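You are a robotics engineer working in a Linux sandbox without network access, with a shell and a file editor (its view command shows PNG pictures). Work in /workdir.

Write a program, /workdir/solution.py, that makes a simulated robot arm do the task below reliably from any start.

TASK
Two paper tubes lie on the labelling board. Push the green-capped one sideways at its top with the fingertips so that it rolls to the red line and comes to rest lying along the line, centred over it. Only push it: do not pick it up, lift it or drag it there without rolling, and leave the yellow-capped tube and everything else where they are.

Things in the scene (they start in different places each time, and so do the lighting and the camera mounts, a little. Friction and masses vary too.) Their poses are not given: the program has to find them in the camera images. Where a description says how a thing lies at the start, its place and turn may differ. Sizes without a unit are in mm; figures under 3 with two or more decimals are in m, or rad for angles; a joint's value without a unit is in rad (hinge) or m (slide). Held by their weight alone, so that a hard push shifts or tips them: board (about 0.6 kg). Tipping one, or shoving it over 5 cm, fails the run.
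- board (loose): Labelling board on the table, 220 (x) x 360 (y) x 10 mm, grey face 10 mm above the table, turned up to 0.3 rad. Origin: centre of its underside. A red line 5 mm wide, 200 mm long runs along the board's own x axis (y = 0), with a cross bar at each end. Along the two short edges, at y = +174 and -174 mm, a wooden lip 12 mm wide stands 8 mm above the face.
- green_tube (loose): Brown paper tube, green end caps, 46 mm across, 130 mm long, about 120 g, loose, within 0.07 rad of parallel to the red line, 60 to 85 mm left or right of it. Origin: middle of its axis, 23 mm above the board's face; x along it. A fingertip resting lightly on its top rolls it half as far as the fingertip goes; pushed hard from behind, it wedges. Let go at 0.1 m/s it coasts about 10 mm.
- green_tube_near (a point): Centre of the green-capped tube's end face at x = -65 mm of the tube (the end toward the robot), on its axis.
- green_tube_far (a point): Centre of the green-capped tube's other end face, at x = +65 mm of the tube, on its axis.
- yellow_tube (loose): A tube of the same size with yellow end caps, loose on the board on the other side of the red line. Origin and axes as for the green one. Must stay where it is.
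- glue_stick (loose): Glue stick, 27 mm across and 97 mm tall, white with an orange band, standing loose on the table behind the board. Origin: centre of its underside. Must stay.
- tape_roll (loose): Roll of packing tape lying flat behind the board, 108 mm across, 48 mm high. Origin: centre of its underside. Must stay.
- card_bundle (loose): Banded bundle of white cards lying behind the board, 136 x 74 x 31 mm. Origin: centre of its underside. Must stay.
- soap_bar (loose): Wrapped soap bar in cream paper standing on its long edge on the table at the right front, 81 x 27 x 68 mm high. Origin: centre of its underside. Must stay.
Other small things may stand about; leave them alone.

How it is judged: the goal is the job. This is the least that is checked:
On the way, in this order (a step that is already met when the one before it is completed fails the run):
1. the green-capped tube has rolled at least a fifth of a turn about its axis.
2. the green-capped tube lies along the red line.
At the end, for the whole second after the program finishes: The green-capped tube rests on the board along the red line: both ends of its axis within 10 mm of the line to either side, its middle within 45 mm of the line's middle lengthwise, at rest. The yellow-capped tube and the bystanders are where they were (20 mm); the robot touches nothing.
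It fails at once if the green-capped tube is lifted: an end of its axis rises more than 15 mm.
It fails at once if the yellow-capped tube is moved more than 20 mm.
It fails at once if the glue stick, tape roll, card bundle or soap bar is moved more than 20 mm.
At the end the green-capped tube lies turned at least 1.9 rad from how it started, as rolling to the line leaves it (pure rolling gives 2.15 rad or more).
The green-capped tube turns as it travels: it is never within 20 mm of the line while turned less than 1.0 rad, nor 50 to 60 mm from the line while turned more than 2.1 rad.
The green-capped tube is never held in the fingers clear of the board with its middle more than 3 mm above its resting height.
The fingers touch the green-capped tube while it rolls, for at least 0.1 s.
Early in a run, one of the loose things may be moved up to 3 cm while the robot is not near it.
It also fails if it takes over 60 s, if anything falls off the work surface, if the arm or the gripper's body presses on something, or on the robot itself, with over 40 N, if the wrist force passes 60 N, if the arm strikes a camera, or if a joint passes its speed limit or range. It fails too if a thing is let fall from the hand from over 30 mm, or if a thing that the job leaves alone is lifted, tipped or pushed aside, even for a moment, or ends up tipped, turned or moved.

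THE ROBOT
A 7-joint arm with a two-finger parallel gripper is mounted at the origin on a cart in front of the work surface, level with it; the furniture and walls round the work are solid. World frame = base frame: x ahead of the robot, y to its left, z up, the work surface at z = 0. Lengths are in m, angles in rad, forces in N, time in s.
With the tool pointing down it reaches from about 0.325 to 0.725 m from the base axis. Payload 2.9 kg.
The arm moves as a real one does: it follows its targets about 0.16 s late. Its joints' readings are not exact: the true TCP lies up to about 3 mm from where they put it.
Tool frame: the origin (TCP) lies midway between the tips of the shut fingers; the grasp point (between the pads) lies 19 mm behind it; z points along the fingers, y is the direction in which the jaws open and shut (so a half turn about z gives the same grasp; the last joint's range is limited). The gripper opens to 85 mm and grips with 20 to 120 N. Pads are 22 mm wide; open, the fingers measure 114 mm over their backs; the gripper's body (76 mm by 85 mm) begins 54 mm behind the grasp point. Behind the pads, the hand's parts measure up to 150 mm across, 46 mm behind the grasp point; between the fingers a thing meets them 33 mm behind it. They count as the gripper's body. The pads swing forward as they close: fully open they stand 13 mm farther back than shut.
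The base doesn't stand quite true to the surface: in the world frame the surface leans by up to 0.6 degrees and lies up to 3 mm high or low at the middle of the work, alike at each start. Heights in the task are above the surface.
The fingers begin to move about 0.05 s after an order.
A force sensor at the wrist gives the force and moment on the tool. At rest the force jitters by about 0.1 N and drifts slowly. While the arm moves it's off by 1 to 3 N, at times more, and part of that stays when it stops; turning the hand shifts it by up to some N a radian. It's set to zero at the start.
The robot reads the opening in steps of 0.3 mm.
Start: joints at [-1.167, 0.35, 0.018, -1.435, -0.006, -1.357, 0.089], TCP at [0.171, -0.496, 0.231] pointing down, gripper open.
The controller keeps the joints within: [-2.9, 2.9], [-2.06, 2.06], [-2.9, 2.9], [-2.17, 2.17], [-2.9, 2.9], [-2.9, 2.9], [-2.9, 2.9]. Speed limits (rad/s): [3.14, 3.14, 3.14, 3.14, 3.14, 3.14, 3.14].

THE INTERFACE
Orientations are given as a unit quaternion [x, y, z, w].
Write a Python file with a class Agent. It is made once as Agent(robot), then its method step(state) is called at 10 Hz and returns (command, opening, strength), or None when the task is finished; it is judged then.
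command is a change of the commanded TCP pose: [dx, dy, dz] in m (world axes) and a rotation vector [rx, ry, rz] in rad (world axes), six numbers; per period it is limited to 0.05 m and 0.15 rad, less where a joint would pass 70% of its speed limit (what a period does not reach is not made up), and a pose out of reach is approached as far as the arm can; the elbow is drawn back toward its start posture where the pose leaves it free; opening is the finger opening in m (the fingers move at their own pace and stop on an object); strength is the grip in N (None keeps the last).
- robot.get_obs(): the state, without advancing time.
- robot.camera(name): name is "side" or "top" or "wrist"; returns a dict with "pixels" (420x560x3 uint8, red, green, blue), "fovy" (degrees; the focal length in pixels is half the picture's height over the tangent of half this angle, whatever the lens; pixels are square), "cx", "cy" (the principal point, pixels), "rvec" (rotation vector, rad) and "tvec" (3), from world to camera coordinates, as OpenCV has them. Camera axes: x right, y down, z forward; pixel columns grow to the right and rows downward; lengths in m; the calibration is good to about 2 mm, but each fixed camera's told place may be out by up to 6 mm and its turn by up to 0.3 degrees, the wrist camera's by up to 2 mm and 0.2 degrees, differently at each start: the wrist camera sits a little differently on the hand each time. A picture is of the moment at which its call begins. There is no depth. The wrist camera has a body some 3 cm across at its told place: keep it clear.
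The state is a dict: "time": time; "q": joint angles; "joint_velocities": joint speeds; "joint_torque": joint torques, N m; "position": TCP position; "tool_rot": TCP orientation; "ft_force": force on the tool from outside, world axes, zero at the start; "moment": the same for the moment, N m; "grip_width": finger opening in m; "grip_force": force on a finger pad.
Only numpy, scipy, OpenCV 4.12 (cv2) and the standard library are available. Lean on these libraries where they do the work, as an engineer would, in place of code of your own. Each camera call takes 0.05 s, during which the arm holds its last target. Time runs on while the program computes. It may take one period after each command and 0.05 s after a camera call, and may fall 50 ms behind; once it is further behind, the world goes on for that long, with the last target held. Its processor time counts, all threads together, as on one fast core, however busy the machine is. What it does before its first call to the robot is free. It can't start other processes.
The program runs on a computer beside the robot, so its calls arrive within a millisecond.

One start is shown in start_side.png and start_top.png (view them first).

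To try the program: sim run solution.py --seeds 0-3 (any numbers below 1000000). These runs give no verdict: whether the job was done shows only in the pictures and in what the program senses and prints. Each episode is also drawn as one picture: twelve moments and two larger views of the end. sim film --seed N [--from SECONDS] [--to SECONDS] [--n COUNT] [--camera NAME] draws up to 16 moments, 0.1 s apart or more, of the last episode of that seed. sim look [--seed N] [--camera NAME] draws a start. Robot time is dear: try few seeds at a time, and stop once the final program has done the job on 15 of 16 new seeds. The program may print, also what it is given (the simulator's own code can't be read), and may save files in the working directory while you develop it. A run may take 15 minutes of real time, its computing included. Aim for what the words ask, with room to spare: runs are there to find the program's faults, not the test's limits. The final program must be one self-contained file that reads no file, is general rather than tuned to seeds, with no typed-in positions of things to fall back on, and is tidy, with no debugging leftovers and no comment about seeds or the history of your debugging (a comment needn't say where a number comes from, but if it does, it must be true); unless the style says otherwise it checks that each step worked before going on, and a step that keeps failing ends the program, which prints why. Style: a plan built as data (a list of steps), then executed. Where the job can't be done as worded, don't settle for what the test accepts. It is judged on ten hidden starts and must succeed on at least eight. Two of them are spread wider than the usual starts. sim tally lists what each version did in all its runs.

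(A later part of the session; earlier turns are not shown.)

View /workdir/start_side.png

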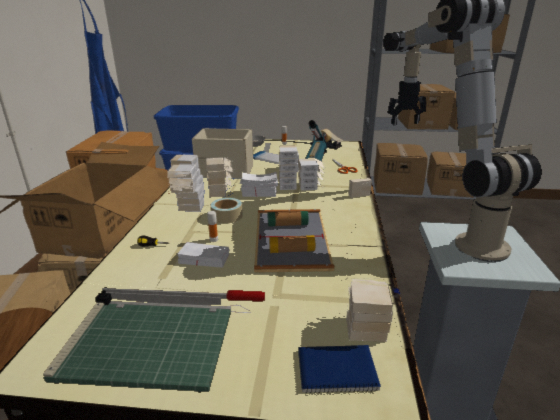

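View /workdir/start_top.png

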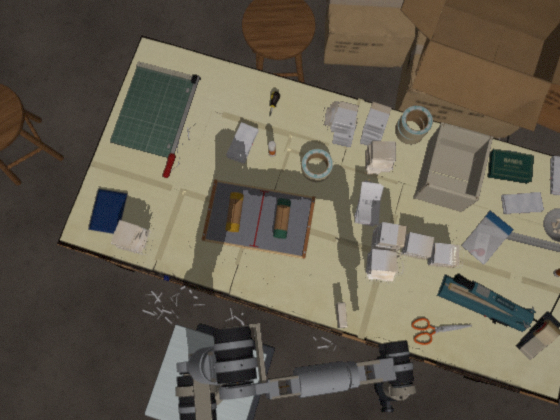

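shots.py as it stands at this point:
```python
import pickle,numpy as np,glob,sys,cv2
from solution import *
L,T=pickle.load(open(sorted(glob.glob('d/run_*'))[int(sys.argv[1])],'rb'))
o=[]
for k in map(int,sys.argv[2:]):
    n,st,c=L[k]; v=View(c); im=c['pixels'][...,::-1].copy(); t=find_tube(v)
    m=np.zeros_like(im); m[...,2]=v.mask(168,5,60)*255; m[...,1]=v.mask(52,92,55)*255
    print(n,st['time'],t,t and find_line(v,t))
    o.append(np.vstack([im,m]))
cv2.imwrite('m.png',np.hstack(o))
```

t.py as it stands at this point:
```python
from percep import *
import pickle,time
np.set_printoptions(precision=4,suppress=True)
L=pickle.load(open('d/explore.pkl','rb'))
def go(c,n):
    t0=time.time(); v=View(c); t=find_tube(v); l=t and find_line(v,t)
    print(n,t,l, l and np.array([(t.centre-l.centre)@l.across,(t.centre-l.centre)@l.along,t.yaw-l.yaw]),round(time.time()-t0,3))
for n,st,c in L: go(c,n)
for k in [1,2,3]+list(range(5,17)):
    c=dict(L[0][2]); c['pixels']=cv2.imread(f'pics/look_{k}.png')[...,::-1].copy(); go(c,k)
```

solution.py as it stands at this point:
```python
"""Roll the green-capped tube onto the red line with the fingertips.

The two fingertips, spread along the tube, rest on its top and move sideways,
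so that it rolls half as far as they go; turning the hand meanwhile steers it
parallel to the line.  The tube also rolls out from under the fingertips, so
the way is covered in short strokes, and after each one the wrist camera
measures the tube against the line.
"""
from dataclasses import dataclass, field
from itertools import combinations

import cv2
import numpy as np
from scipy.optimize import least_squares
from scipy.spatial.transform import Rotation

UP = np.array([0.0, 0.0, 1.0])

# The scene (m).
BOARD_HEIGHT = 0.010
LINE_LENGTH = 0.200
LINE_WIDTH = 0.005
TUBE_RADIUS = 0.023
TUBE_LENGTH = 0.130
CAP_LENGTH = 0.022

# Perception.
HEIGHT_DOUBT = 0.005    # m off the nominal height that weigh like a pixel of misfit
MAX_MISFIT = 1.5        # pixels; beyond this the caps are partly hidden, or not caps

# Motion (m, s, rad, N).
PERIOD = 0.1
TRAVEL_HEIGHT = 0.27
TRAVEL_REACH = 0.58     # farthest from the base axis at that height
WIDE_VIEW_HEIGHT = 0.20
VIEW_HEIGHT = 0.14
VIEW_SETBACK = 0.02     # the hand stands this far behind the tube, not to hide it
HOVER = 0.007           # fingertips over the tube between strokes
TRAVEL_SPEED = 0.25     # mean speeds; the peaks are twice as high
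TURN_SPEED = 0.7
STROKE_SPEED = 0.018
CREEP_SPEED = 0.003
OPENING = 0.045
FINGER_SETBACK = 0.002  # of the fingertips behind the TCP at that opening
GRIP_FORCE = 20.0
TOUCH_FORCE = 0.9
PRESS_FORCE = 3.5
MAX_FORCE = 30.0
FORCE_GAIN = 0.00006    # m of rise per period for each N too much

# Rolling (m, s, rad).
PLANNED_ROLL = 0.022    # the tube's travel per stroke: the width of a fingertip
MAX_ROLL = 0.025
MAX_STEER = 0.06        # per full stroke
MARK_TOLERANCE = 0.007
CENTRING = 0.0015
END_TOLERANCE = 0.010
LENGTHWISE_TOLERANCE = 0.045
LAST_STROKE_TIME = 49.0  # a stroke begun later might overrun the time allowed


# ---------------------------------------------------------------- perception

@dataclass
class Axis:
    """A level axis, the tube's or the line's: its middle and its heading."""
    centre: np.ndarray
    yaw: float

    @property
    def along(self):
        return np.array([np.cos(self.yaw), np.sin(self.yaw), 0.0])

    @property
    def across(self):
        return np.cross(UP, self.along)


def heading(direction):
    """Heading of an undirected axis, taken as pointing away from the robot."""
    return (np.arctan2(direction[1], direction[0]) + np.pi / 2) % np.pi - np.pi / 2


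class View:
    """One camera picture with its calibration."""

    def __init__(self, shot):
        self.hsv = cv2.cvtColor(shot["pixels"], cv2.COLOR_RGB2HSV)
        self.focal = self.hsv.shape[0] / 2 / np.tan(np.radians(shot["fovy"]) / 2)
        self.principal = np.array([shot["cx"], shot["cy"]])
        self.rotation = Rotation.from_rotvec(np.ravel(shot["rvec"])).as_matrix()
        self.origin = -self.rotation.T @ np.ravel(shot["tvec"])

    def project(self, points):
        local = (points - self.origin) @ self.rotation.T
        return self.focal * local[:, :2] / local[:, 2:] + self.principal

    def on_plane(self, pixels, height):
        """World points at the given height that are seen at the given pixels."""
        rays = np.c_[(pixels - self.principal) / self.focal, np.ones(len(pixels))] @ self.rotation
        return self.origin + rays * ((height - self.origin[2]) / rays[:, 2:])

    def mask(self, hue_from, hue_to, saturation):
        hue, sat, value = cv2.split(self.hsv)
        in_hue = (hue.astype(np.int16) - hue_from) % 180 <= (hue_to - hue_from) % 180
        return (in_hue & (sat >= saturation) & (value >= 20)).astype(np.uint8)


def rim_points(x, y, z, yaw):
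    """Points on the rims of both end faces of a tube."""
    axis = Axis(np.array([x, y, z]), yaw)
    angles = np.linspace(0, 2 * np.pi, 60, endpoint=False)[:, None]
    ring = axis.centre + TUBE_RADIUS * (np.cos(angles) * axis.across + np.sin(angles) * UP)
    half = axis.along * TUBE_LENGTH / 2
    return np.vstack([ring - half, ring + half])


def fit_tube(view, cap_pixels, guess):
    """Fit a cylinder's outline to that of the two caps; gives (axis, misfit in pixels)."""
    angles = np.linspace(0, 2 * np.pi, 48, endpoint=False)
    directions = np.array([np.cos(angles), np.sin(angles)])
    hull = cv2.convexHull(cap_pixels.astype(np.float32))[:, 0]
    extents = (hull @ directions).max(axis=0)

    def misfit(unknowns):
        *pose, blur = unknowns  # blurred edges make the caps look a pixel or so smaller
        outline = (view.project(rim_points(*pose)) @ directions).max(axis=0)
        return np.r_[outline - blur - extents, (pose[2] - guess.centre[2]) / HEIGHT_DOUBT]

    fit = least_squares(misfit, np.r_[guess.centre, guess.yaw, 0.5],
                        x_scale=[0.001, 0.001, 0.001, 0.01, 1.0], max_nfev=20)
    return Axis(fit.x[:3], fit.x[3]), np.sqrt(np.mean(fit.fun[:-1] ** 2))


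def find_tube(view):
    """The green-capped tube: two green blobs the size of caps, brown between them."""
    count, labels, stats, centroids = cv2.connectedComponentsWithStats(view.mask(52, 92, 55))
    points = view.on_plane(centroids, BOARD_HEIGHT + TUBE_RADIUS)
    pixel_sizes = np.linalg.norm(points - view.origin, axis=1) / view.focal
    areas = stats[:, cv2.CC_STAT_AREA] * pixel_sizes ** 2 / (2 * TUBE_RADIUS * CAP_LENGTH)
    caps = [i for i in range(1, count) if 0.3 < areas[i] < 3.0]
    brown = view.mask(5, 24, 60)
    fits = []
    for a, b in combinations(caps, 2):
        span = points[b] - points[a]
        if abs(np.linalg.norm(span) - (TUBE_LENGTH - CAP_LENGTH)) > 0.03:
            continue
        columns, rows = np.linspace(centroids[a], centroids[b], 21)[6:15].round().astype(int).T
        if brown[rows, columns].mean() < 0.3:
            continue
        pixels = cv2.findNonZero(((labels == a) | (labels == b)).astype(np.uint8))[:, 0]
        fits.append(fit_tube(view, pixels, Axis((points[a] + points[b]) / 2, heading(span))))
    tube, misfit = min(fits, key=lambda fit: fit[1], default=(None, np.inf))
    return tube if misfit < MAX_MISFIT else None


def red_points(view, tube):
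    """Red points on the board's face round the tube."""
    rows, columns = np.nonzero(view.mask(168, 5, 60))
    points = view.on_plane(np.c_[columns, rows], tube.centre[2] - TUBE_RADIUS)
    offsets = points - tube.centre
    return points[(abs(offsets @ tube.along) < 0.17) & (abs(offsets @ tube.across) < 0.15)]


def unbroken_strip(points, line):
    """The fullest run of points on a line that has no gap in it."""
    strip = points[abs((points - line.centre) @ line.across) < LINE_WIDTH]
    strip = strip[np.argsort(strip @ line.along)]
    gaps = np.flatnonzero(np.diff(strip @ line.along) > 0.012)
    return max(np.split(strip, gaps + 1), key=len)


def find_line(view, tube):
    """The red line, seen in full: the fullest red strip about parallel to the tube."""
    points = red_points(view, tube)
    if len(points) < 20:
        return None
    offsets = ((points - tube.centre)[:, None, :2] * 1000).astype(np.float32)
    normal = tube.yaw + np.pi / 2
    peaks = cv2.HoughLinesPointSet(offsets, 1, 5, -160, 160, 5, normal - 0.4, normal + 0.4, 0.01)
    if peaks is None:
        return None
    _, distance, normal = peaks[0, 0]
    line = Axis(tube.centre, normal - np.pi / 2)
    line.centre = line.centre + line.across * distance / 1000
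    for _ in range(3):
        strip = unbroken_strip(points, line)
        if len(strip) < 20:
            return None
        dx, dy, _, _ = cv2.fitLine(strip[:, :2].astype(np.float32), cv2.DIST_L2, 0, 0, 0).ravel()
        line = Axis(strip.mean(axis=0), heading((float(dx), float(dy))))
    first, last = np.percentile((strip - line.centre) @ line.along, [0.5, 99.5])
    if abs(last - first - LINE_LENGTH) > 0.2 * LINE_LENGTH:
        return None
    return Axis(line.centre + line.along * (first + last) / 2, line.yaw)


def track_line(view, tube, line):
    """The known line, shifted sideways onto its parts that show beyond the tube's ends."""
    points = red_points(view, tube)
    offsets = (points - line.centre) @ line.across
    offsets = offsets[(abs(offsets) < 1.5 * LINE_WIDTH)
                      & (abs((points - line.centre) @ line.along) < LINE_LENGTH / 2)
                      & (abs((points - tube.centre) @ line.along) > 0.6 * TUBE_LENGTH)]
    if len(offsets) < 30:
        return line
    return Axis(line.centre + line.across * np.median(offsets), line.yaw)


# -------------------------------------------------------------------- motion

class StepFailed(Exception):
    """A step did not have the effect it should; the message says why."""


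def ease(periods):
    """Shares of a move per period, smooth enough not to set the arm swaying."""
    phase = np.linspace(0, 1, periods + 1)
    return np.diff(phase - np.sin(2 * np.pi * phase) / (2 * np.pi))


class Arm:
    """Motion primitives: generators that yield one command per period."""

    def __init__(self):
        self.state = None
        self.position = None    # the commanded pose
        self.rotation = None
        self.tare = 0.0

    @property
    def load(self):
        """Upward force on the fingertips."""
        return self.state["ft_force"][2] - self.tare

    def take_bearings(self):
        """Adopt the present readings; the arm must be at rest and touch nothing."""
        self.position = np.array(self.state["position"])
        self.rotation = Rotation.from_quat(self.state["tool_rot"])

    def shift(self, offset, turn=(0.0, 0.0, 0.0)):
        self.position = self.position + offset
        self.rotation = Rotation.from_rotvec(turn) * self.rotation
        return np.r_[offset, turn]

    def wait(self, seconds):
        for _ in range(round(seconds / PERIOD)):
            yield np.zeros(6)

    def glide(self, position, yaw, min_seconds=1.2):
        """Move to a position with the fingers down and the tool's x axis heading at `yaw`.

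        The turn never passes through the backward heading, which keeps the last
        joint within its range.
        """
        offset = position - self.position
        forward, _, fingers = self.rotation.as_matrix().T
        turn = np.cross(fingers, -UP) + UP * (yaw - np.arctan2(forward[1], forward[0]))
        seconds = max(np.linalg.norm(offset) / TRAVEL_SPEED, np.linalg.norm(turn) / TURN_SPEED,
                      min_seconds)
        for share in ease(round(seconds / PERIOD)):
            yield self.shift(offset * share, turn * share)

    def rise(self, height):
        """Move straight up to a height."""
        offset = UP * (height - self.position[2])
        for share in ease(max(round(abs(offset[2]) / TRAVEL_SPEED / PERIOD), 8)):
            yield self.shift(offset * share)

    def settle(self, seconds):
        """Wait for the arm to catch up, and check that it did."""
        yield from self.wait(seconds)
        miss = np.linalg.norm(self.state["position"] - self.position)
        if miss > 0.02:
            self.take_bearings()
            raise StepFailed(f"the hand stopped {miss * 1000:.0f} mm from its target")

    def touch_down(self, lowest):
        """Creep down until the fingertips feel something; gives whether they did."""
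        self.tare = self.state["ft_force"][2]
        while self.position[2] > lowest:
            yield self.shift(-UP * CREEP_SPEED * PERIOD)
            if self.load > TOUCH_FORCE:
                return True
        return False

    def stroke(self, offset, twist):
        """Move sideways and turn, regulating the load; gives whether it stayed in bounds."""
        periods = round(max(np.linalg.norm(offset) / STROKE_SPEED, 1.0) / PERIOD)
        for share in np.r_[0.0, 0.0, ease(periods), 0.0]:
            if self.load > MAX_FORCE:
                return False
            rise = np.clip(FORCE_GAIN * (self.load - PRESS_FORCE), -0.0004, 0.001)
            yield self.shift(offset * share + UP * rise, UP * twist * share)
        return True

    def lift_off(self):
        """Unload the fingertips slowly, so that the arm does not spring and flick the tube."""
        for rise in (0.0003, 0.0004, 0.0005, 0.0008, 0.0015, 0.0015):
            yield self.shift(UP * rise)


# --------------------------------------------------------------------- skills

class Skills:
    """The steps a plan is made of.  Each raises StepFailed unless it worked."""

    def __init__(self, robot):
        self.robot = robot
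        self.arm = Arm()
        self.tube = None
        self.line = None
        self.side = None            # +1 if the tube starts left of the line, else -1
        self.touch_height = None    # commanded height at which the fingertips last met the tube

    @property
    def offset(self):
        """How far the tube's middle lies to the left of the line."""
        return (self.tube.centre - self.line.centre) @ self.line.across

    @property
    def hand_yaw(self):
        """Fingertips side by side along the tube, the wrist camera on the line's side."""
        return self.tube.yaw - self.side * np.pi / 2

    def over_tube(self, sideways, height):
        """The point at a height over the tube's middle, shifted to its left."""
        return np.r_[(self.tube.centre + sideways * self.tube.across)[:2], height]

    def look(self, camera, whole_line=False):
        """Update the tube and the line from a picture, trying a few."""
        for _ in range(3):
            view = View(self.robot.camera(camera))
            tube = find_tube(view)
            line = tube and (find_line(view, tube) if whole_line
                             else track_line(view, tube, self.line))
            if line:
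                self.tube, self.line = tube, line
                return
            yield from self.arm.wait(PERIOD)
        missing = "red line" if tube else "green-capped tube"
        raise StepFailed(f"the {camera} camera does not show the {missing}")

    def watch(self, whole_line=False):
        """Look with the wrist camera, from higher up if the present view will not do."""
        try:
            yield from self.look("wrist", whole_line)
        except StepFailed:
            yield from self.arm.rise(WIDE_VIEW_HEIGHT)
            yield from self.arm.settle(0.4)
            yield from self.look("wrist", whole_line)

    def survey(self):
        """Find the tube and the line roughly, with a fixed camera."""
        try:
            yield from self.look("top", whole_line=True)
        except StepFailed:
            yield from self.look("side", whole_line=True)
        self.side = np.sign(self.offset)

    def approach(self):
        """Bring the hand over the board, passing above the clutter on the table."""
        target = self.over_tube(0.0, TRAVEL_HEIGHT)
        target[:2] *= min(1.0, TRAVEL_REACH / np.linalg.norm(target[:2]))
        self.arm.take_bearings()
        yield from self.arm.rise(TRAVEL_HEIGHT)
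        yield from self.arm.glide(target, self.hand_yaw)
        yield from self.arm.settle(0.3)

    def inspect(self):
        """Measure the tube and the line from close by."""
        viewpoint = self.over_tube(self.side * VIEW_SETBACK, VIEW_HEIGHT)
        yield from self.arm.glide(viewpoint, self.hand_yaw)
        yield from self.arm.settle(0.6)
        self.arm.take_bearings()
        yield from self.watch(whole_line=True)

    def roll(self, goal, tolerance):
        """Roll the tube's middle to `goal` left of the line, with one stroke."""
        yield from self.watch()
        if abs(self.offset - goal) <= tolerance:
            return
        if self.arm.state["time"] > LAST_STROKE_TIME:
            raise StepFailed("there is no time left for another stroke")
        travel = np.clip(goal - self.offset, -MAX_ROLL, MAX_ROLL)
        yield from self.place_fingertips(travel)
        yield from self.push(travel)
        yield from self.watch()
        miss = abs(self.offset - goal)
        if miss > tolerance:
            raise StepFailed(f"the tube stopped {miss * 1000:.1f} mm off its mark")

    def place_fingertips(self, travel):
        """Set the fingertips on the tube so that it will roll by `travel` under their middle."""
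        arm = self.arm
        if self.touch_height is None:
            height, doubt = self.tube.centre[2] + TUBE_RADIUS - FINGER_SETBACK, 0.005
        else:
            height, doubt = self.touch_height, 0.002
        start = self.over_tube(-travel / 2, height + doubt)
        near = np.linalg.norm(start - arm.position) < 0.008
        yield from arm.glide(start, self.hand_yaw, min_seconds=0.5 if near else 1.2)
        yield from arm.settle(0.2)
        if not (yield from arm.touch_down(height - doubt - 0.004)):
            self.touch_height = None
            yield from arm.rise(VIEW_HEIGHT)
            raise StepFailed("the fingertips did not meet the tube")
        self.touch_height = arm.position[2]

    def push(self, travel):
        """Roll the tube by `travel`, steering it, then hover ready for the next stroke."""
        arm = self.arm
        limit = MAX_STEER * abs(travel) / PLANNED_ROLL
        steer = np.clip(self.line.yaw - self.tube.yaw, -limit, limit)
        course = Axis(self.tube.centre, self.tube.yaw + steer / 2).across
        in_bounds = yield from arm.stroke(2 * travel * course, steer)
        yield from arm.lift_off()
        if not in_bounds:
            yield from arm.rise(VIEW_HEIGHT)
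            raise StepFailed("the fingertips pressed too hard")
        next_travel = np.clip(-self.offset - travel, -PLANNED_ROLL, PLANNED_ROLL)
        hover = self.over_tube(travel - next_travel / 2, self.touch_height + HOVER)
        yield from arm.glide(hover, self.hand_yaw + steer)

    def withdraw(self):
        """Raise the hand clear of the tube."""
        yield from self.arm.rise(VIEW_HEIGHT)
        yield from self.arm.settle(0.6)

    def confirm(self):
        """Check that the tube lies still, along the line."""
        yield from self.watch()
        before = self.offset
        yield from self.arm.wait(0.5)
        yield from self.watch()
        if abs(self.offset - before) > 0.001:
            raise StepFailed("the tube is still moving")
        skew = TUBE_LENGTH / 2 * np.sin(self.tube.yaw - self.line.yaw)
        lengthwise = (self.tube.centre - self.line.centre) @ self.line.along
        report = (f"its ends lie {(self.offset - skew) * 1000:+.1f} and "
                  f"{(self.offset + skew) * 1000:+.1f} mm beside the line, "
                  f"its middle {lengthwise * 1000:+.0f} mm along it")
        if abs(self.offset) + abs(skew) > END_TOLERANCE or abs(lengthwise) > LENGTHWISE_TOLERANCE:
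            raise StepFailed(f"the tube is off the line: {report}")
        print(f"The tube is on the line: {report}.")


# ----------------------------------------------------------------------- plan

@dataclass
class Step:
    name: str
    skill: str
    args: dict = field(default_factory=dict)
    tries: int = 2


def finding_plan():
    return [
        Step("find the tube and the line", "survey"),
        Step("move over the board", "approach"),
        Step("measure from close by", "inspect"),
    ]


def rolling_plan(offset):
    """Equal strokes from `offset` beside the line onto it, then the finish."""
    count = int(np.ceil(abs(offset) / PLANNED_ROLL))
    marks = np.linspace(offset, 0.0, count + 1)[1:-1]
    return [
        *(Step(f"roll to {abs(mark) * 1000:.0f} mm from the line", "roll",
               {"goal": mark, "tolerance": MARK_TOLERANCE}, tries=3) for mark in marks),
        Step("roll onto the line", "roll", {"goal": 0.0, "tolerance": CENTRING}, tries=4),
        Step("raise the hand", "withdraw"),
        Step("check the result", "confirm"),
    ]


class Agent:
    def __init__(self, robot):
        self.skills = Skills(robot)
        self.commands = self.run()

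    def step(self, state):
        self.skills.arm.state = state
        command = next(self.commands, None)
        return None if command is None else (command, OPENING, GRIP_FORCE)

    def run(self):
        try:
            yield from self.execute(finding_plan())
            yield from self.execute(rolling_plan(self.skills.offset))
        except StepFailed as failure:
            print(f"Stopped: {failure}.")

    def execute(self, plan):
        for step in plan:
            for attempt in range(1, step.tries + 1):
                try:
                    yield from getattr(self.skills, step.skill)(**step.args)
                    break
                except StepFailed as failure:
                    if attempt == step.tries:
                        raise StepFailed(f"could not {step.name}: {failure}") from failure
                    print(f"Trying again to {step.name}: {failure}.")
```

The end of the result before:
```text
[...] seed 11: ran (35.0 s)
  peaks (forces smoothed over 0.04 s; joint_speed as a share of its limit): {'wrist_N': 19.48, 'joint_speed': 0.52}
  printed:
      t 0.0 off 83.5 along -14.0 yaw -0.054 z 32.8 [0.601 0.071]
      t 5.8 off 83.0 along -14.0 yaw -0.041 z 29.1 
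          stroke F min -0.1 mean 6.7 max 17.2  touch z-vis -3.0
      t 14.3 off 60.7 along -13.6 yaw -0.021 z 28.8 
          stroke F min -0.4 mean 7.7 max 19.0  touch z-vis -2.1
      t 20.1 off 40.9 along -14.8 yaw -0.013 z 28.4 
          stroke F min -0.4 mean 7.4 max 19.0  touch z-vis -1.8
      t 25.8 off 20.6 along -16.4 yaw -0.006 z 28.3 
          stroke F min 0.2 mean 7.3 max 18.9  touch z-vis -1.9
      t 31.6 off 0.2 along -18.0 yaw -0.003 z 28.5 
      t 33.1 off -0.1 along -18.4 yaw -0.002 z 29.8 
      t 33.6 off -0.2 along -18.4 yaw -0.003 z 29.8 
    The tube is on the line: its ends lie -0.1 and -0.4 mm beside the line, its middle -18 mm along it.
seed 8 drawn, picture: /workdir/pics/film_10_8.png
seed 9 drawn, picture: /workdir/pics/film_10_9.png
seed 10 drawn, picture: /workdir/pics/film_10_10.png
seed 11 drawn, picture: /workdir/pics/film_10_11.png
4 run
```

```bash
cd /workdir; python3 shots.py -3 1 6 -1; cat > mom.py <<'E'
import pickle,numpy as np,glob,sys
from scipy.spatial.transform import Rotation as R
np.set_printoptions(precision=2,suppress=True,linewidth=200)
for k in map(int,sys.argv[1:]):
    L,T=pickle.load(open(sorted(glob.glob('d/run_*'))[k],'rb'))
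    print('run',k); row=[]; prev=''
    for t,tag,p,q,f,l,m,_ in T:
        if tag=='touch_down' and prev!=tag: m0=m; f0=f
        if tag=='stroke':
            Rt=R.from_quat(min(L,key=lambda s:abs(s[1]['time']-t))[1]['tool_rot'])
            mm=Rt.inv().apply(m-m0); ff=Rt.inv().apply(f-f0)
            row.append((l,ff[1],mm[0],mm[2]))
        elif row:
            a=np.array(row)[3::3]; print(' F',a[:,0],'\n  Fy',a[:,1],'\n  Mx',a[:,2],' Mz',a[:,3], Rt.as_matrix()[2]*1e3); row=[]
        prev=tag
E
python3 mom.py -3 -4
```

View /workdir/m.png

```text
wrist 5.75 Axis(centre=array([0.60988195, 0.07530897, 0.02914928]), yaw=np.float64(-0.33457916809219856)) Axis(centre=array([ 0.59928358, -0.00816674,  0.00614928]), yaw=np.float64(-0.2933503692970052))
wrist 20.05 Axis(centre=array([0.59671114, 0.03458955, 0.02829985]), yaw=np.float64(-0.3059053076511703)) Axis(centre=array([ 0.60039723, -0.00923372,  0.00529985]), yaw=np.float64(-0.2943904371059447))
wrist 33.65 Axis(centre=array([ 0.58166056, -0.00292124,  0.02976528]), yaw=np.float64(-0.29594274651596364)) None
run -3
 F [ 3.26  3.77  5.04 16.1  10.66  6.97  5.08  1.76] 
  Fy [ 0.11 -0.4  -0.25  2.04  0.84 -0.23  0.07 -1.07] 
  Mx [-0.04  0.02  0.03 -0.35  0.02  0.1   0.11  0.18]  Mz [ 0.02  0.04  0.04  0.16  0.12  0.   -0.   -0.  ] [  -3.86   -2.74 -999.99]
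 F [ 4.1   5.58 15.11 17.04 10.46  7.13  4.7  -0.35] 
  Fy [-0.02 -1.65 -0.46  0.15 -0.55 -0.74 -1.56 -0.08] 
  Mx [-0.02  0.23  0.06  0.01  0.3   0.2   0.4   0.01]  Mz [-0.02  0.    0.09  0.16  0.06 -0.02 -0.01 -0.01] [  -3.85   -2.84 -999.99]
 F [ 3.69  3.91 11.35 17.36 11.53  7.09  4.52 -0.25] 
  Fy [ 0.5  -1.04 -1.57 -0.63 -1.44 -0.98 -1.69  0.21] 
  Mx [-0.07  0.22  0.29  0.07  0.37  0.36  0.45  0.01]  Mz [0.01 0.   0.06 0.15 0.09 0.   0.01 0.01] [  -3.42   -3.17 -999.99]
 F [ 3.49  4.55 10.66 18.13 11.05  7.02  5.2   0.28] 
  Fy [ 0.07 -1.52 -2.    0.2  -1.79 -1.57 -1.74 -0.1 ] 
  Mx [-0.07  0.24  0.38  0.01  0.49  0.47  0.44  0.02]  Mz [0.01 0.02 0.05 0.11 0.08 0.01 0.01 0.  ] [  -3.36   -2.81 -999.99]
run -4
 F [ 5.42  4.7   5.14  6.4  10.83  5.2   5.65] 
  Fy [0.73 0.4  0.73 2.15 2.25 0.5  1.98] 
  Mx [-0.08 -0.03 -0.12 -0.37 -0.36 -0.04 -0.3 ]  Mz [ 0.    0.    0.06  0.06  0.09  0.05 -0.01] [  -2.03   -4.53 -999.99]
 F [ 5.57  4.89  4.13 10.48  9.37  4.69 -0.11] 
  Fy [1.41 0.98 1.42 2.95 2.23 0.79 0.01] 
  Mx [-0.23 -0.16 -0.28 -0.6  -0.37 -0.04 -0.01]  Mz [-0.    0.01  0.05 -0.01 -0.    0.    0.01] [  -2.78   -5.77 -999.98]
 F [ 5.6   5.75 12.53 15.14  9.04  4.03] 
  Fy [-0.8  -0.59  0.02 -0.07 -0.1  -1.64] 
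  Mx [ 0.16  0.1  -0.02  0.07  0.06  0.4 ]  Mz [ 0.    0.02  0.02  0.02 -0.04 -0.  ] [  -2.6    -4.43 -999.99]
 F [ 4.86  5.65  8.37 14.08 11.13  6.14  0.14] 
  Fy [ 0.33  0.31  0.3   0.91  1.24  0.57 -0.04] 
  Mx [-0.02  0.01  0.05  0.01 -0.08  0.09  0.03]  Mz [ 0.01  0.01  0.01  0.18  0.04  0.01 -0.01] [  -3.32   -5.75 -999.98]
```

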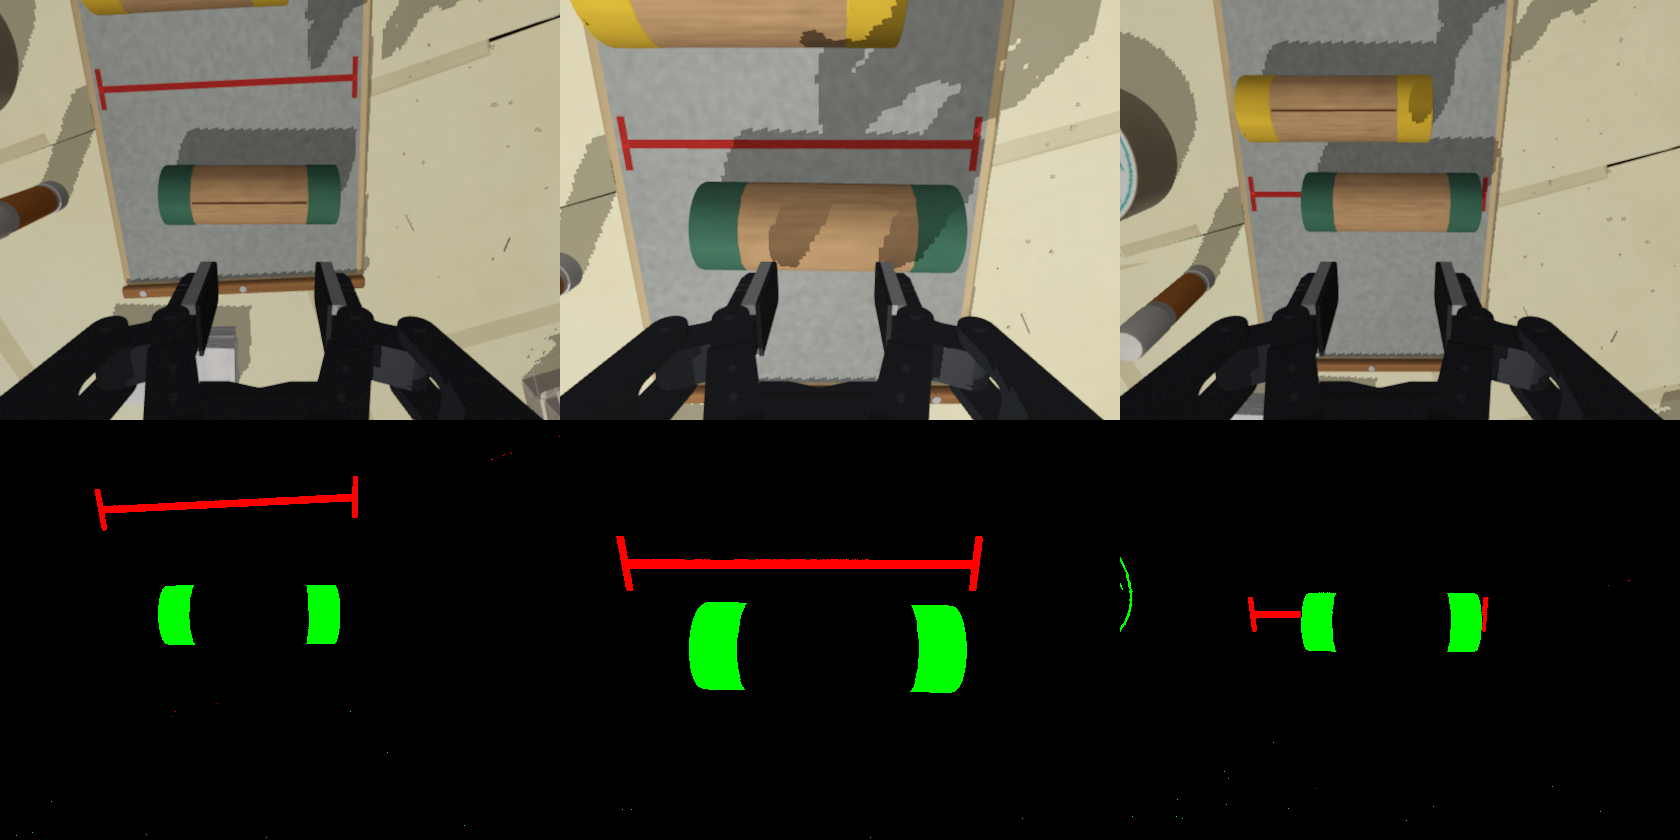

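```bash
cd /workdir; python3 - <<'E'
import pickle,glob
F=sorted(glob.glob('d/run_*'))
for k in range(-4,0): print(k,pickle.load(open(F[k],'rb'))[1][-1][0])
E
K=$(python3 -c "
import pickle,glob
F=sorted(glob.glob('d/run_*'))
print(max(range(-4,0),key=lambda k:pickle.load(open(F[k],'rb'))[1][-1][0]))"); python3 shots.py $K 1 6 -1; python3 mom.py $K
```

View /workdir/m.png

```text
-4 33.05
-3 33.65
-2 34.55
-1 33.45
wrist 5.45 Axis(centre=array([ 0.60720453, -0.01676009,  0.03455831]), yaw=np.float64(0.20982256992739193)) Axis(centre=array([ 0.61194071, -0.09913204,  0.01155831]), yaw=np.float64(0.15558181332740628))
wrist 20.95 Axis(centre=array([ 0.61350586, -0.05935563,  0.03398273]), yaw=np.float64(0.19040074590927655)) Axis(centre=array([ 0.61266278, -0.10044272,  0.01098273]), yaw=np.float64(0.15575843766018238))
wrist 34.55 Axis(centre=array([ 0.62142785, -0.0991446 ,  0.0377297 ]), yaw=np.float64(0.18511918274809566)) None
run -2
 F [ 4.4   5.97  8.53  8.61  6.1   4.39  0.12 -0.01] 
  Fy [ 0.29 -0.02  0.4   0.07  0.04 -0.15 -0.29  0.01] 
  Mx [-0.03  0.04 -0.04 -0.    0.06  0.1   0.07 -0.01]  Mz [-0.01 -0.    0.04 -0.02 -0.09 -0.06 -0.   -0.01] [  -0.32   -3.88 -999.99]
 F [ 5.6   5.68 10.84  7.65  5.23  0.02  0.31] 
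  Fy [0.38 0.38 0.13 0.16 0.36 0.04 0.3 ] 
  Mx [ 0.01  0.01  0.09  0.1   0.07  0.03 -0.02]  Mz [ 0.    0.    0.02  0.01  0.01 -0.    0.  ] [  -0.49   -3.93 -999.99]
 F [ 4.5   5.95 10.05  9.    4.8  -0.03  0.05  0.33] 
  Fy [ 0.28  0.42  0.42  1.13  0.24  0.36 -0.05 -0.24] 
  Mx [-0.03 -0.02  0.03 -0.14  0.08  0.01 -0.03  0.  ]  Mz [ 0.    0.01  0.01  0.   -0.03 -0.    0.    0.01] [  -0.46   -3.92 -999.99]
 F [ 4.96  5.92 10.25  8.79  6.    1.72  0.35 -0.05] 
  Fy [ 0.57  0.24  0.55  1.86  0.48 -0.01 -0.41  0.06] 
  Mx [-0.01  0.03 -0.01 -0.1   0.08  0.03 -0.01 -0.01]  Mz [ 0.02  0.01  0.03 -0.01 -0.01 -0.   -0.01 -0.  ] [  -0.33   -3.85 -999.99]
```

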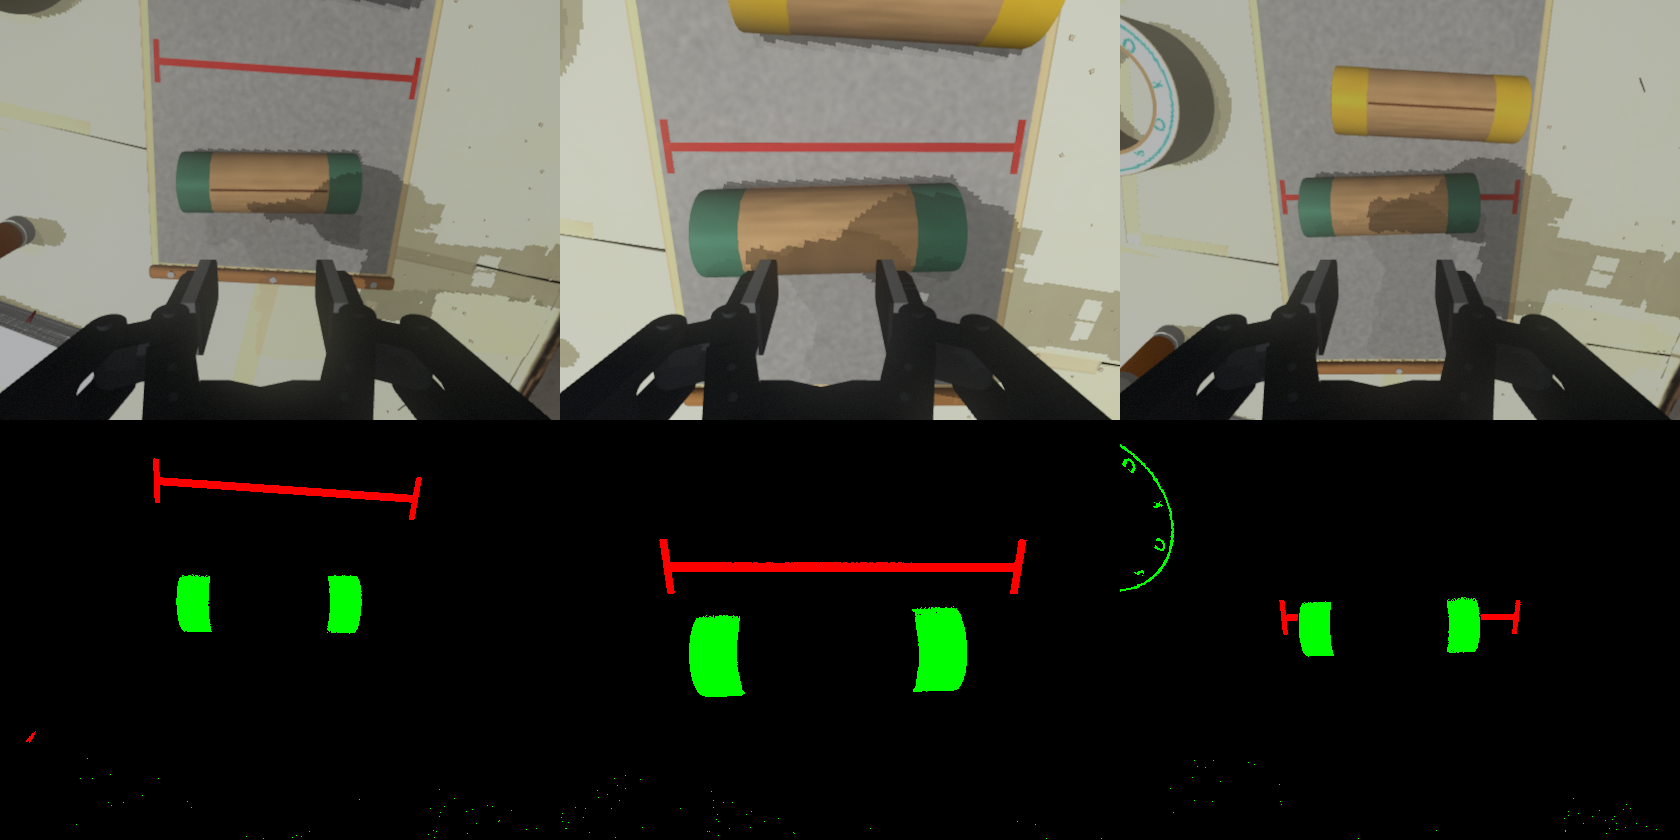

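```bash
cd /workdir; python3 - <<'E'
import pickle,glob,cv2,numpy as np
np.set_printoptions(linewidth=220)
F=sorted(glob.glob('d/run_*'))
L=pickle.load(open(F[-2],'rb'))[0]
im=L[6][2]['pixels'].astype(int); h=cv2.cvtColor(L[6][2]['pixels'],cv2.COLOR_RGB2HSV)
for x,r in((160,range(182,204)),(160,range(268,284)),(380,range(174,196))):
    print('R',im[r,x,0]);print('G-R',im[r,x,1]-im[r,x,0]);print('G-B',im[r,x,1]-im[r,x,2]);print('H',h[r,x,0]);print('S',h[r,x,1]);print()
o=[]
for f in F:
    L=pickle.load(open(f,'rb'))[0]
    a=L[6][2]['pixels'].astype(int); b=L[0][2]['pixels'].astype(int)
    g=lambda a:np.clip(128+5*(a[...,1]-a[...,0]),0,255).astype(np.uint8)
    o.append(np.vstack([g(a)[100:340,100:460],cv2.resize(g(b)[140:300,160:400],(360,240),interpolation=0)]))
cv2.imwrite('m.png',np.vstack([np.hstack(o[:4]),np.hstack(o[4:8])]))
E
```

View /workdir/m.png

```text
R [157 157 156 157 152 147 128  83  62  63  64  65  64  66  68  67  69  68  70  70  71  72]
G-R [ 0 -1 -1 -3 -2 -2  0  6  8  9 12 13 16 18 19 20 22 24 24 26 26 26]
G-B [ 7  6  5  4  5  5  5  9 10 11 12 11 13 15 14 14 16 17 17 18 17 17]
H [30 26 25 17 21 21 30 50 54 55 60 65 66 65 68 69 68 69 69 69 70 70]
S [11 11 10 11 12 12 10 26 36 39 40 43 51 55 56 59 62 67 65 69 68 68]

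R [ 75  73  70  70  70  69  68  63  74 124 152 150 150 149 149 150]
G-R [37 37 38 37 35 34 32 32 26  8  0  0  0 -1  0 -1]
G-B [21 20 21 20 19 19 19 18 16  9  6  6  5  4  5  5]
H [73 74 73 74 74 73 72 73 72 57 30 30 30 24 30 25]
S [84 86 90 88 85 84 82 86 66 17 10 10  8  9  9 10]

R [153 136 108 108 107 103  97  96  86  62  53  54  54  58  55  55  58  59  58  53  54  53]
G-R [-2 -3 -2 -2 -3 -3 -3 -3  1  5  8 11 13 13 17 21 20 23 20 18 17 19]
G-B [ 5  3  4  3  3  3  3  2  5  6  9 10 11 10 10 13 13 14 13 13 13 13]
H [21 15 20 18 15 15 15 12 36 55 57 63 65 67 72 71 71 72 71 68 67 69]
S [12 11 14 12 14 15 16 13 15 23 38 43 49 47 60 70 65 72 65 65 61 67]
```

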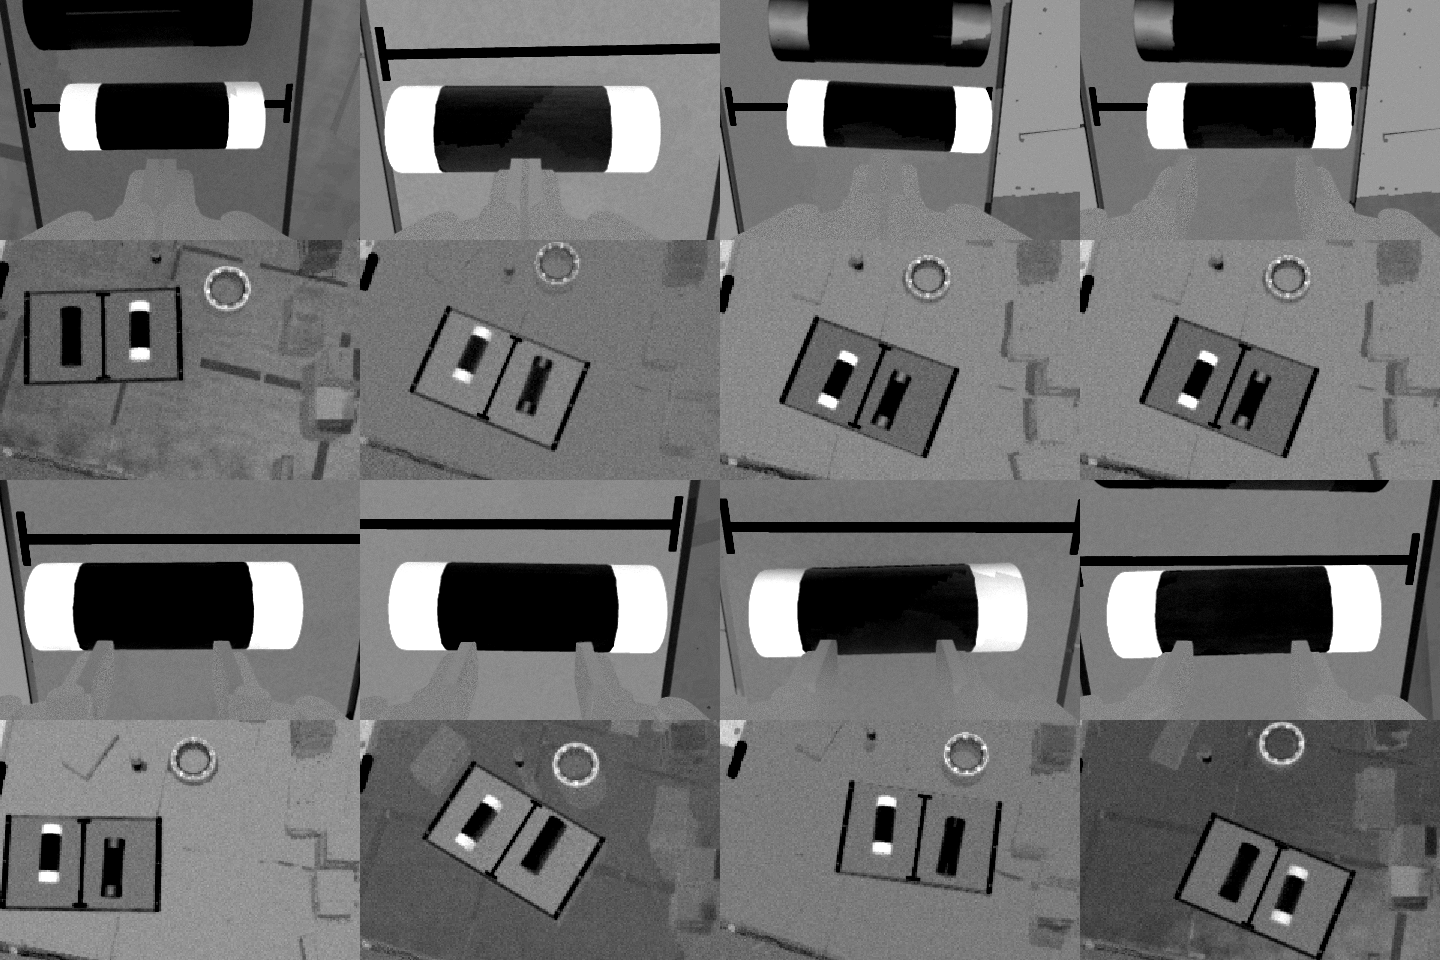

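```bash
cd /workdir; cp solution.py old.py; python3 - <<'E'
s=open('solution.py').read()
def rep(a,b):
    global s
    assert s.count(a)==1,a
    s=s.replace(a,b)
rep('''        self.focal =''','''        red, green, blue = cv2.split(cv2.GaussianBlur(shot["pixels"].astype(np.float32), (3, 3), 0.6))
        self.greenness = green - red    # unlike saturation, this survives haze on the lens
        self.green = (self.greenness > 0.07 * (green + red + 40)) & (green > 0.95 * blue)
        self.focal =''')
rep('''def fit_tube(''','''def cap_pixels(view, cores):
    """The caps out to their dim edges, grown from their plainly green cores."""
    near = cv2.dilate(cores.astype(np.uint8), np.ones((13, 13), np.uint8)) > 0
    board = np.percentile(view.greenness[near & ~cores], 60)
    threshold = board + 0.25 * (np.median(view.greenness[cores]) - board)
    _, labels = cv2.connectedComponents((near & (view.greenness > threshold) | cores).astype(np.uint8))
    return cv2.findNonZero(np.isin(labels, np.unique(labels[cores])).astype(np.uint8))[:, 0]


def fit_tube(''')
rep("def fit_tube(view, cap_pixels, guess)","def fit_tube(view, pixels, guess)")
rep("cv2.convexHull(cap_pixels.astype","cv2.convexHull(pixels.astype")
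rep("view.mask(52, 92, 55)","view.green.astype(np.uint8)")
rep("cv2.findNonZero(((labels == a) | (labels == b)).astype(np.uint8))[:, 0]","cap_pixels(view, (labels == a) | (labels == b))")
rep("# blurred edges make the caps look a pixel or so smaller","# blurred edges move the outline by a pixel or so")
rep("guess.yaw, 0.5]","guess.yaw, 0.0]")
rep("view.mask(5, 24, 60)","view.mask(5, 28, 40)")
rep("view.mask(168, 5, 60)","view.mask(165, 5, 45)")
open('solution.py','w').write(s)
E
cat > cmp.py <<'E'
import pickle,glob,numpy as np,cv2,time,old,solution
np.set_printoptions(precision=1,suppress=True,linewidth=220)
def hook(M):
    f=M.fit_tube
    def g(*a):
        r=f(*a); M.mis=r[1]; return r
    M.fit_tube=g
hook(old);hook(solution)
for f in sorted(glob.glob('d/run_*')):
    L=pickle.load(open(f,'rb'))[0]; print(f)
    for M in (old,solution):
        rows=[];l=None;t0=time.time()
        for n,st,c in L:
            v=M.View(c); t=M.find_tube(v)
            if not t: print('none',n); continue
            l=M.find_line(v,t) if len(rows)<2 or l is None else M.track_line(v,t,l)
            if l is None: print('no line');continue
            rows.append((t.centre[2]*1e3,M.mis*10,(t.centre-l.centre)@l.across*1e3,(t.yaw-l.yaw)*1e3))
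        r=np.array(rows); print(' z',r[:,0],'\n   mis',r[:,1].max().round(1),r[:,1].mean().round(1),'off',r[[0,1,-3,-2,-1],2],'yaw',r[[0,1,-3,-2,-1],3],round((time.time()-t0)/len(L),3))
c=dict(L[0][2])
for k in [1,2,3]+list(range(5,17)):
    c['pixels']=cv2.imread(f'pics/look_{k}.png')[...,::-1].copy(); v=solution.View(c); t=solution.find_tube(v); l=t and solution.find_line(v,t)
    print(k,l and np.array([(t.centre-l.centre)@l.across*1e3,(t.centre-l.centre)@l.along*1e3,(t.yaw-l.yaw)*1e3,solution.mis*10]))
for n,st,c in pickle.load(open('d/explore.pkl','rb'))[:2]:
    v=solution.View(c); t=solution.find_tube(v); print(n,t,t and solution.find_line(v,t))
E
python3 cmp.py
```

```text
d/run_1799219655180.pkl
 z [32.9 30.3 29.7 30.5 30.5 30.  31.2 31.6] 
   mis 6.7 4.4 off [-83.8 -84.4  -0.3  -0.4  -0.4] yaw [-14.5 -16.2 -13.9 -13.8 -14.3] 0.009
 z [33.2 30.6 29.3 29.6 29.9 29.8 30.3 30.1] 
   mis 2.8 2.2 off [-84.1 -84.4  -0.4  -0.4  -0.5] yaw [-24.6 -14.  -13.  -10.  -11.3] 0.01
d/run_1799219688431.pkl
 z [33.  30.6 30.8 30.8 30.6 30.6 30.4 30.6 30.8 30.8 30.9 31.3] 
   mis 3.7 2.4 off [76.2 75.7 -0.5 -0.4 -0.5] yaw [-22.1 -17.  -18.5 -17.5 -18.7] 0.006
 z [32.9 32.4 31.8 32.2 31.8 30.7 30.8 31.4 31.  31.1 31.6 32. ] 
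   mis 3.6 3.0 off [76.7 75.3 -0.2 -0.2 -0.3] yaw [-18.9 -18.  -18.  -15.9 -18.1] 0.011
d/run_1799219762821.pkl
 z [32.8 28.7 28.3 28.2 28.  28.4 28.7 28.7] 
   mis 3.0 2.4 off [69.4 69.4  0.1 -0.1 -0.3] yaw [-67.8 -52.8 -45.  -45.6 -46. ] 0.006
 z [33.  29.3 28.6 28.6 28.8 29.  29.2 29.9] 
   mis 3.6 2.8 off [70.  69.4 -0.5  0.  -0.3] yaw [-56.6 -53.4 -47.5 -48.8 -47.4] 0.009
d/run_1799219795819.pkl
 z [32.8 28.8 28.  27.9 28.2 28.1 28.8 28.7] 
   mis 3.0 2.6 off [69.4 69.4 -1.2 -0.8 -1.3] yaw [-67.8 -52.4   5.2   5.7   4.8] 0.007
 z [33.  29.3 28.9 28.7 29.5 28.7 29.6 29.7] 
   mis 3.2 2.7 off [70.  69.4 -1.1 -0.8 -1.3] yaw [-56.6 -53.4   3.    3.2   2.6] 0.009
d/run_1799219905987.pkl
 z [33.  30.1 28.9 28.7 28.6 29.  29.  28.8 28.9 29.  29.1 29.5] 
   mis 3.2 2.4 off [69.  69.4  1.3  1.2  1.2] yaw [-12.4 -12.9   4.7   4.5   4. ] 0.007
 z [32.8 30.2 29.8 29.  28.9 29.1 29.1 30.1 30.2 28.9 30.8 30.4] 
   mis 4.1 3.0 off [69.7 69.5  2.   1.3  1.3] yaw [-18.3 -14.5   5.    5.    5.2] 0.009
d/run_1799219905990.pkl
 z [32.8 29.1 29.1 28.8 28.4 28.4 28.3 28.3 28.3 28.5 29.8 29.8] 
   mis 2.4 2.1 off [83.5 83.   0.2 -0.1 -0.2] yaw [-54.  -41.2  -2.5  -1.7  -2.6] 0.007
 z [32.9 30.2 29.7 28.8 28.9 28.8 28.8 29.  28.9 28.5 30.3 29.4] 
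   mis 3.8 2.5 off [84.1 82.9  0.4  0.2  0. ] yaw [-37.1 -43.9  -2.9  -1.8  -2.4] 0.009
d/run_1799219906017.pkl
 z [33.4 34.6 34.4 33.4 33.2 34.1 34.  34.7 34.4 33.5 38.  37.7] 
   mis 6.6 5.1 off [82.6 82.1  0.4  0.9  0.9] yaw [65.7 54.2 40.1 33.3 29.5] 0.006
 z [33.2 33.1 32.1 31.  30.6 31.7 31.3 31.8 31.8 31.4 33.  32.5] 
   mis 3.5 3.0 off [82.9 82.1  0.2  0.3  0.2] yaw [58.4 52.  33.2 32.6 31.5] 0.008
d/run_1799219906023.pkl
 z [33.2 29.  29.2 28.3 28.3 28.2 28.3 28.  28.1 27.9 28.8 28.7] 
   mis 3.5 2.6 off [-61.7 -61.2  -1.   -0.9  -1. ] yaw [51.1 38.8 15.6 19.1 19.5] 0.006
 z [33.  29.2 29.6 28.7 28.5 29.  28.9 28.6 28.6 28.  29.5 29.2] 
   mis 3.1 2.4 off [-61.3 -61.3  -1.2  -1.1  -1.2] yaw [56.3 39.5 14.8 17.6 16.4] 0.007
1 [-84.9   2.5  -9.5   2.4]
2 [-68.3  -8.3 -55.6  23.2]
3 [-82.   11.1 -43.    2.3]
5 [-72.2  16.5 -35.1   2.6]
6 [ 70.  -17.  -57.1   3.1]
7 [ 76.7  21.3 -19.1   2.8]
8 [-75.   13.3  46.3   2.3]
9 [ 69.9  16.7 -19.7   2.9]
10 [82.4 10.9 61.1  2.6]
11 [-61.3  -1.3  56.3   2.9]
12 [ 85.3 -13.  -38.5   4. ]
13 [-63.2  18.5 -61.9   3.2]
14 [-62.2  18.1 -46.5   2.4]
15 [74.4  7.7 29.5 28.2]
16 [ 64.7   4.  -16.9   3.8]
top Axis(centre=array([0.6, 0. , 0. ]), yaw=np.float64(0.24909147588418198)) Axis(centre=array([0.6, 0.1, 0. ]), yaw=np.float64(0.27371990981715943))
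side Axis(centre=array([0.6, 0. , 0. ]), yaw=np.float64(0.2549841384667862)) None
```

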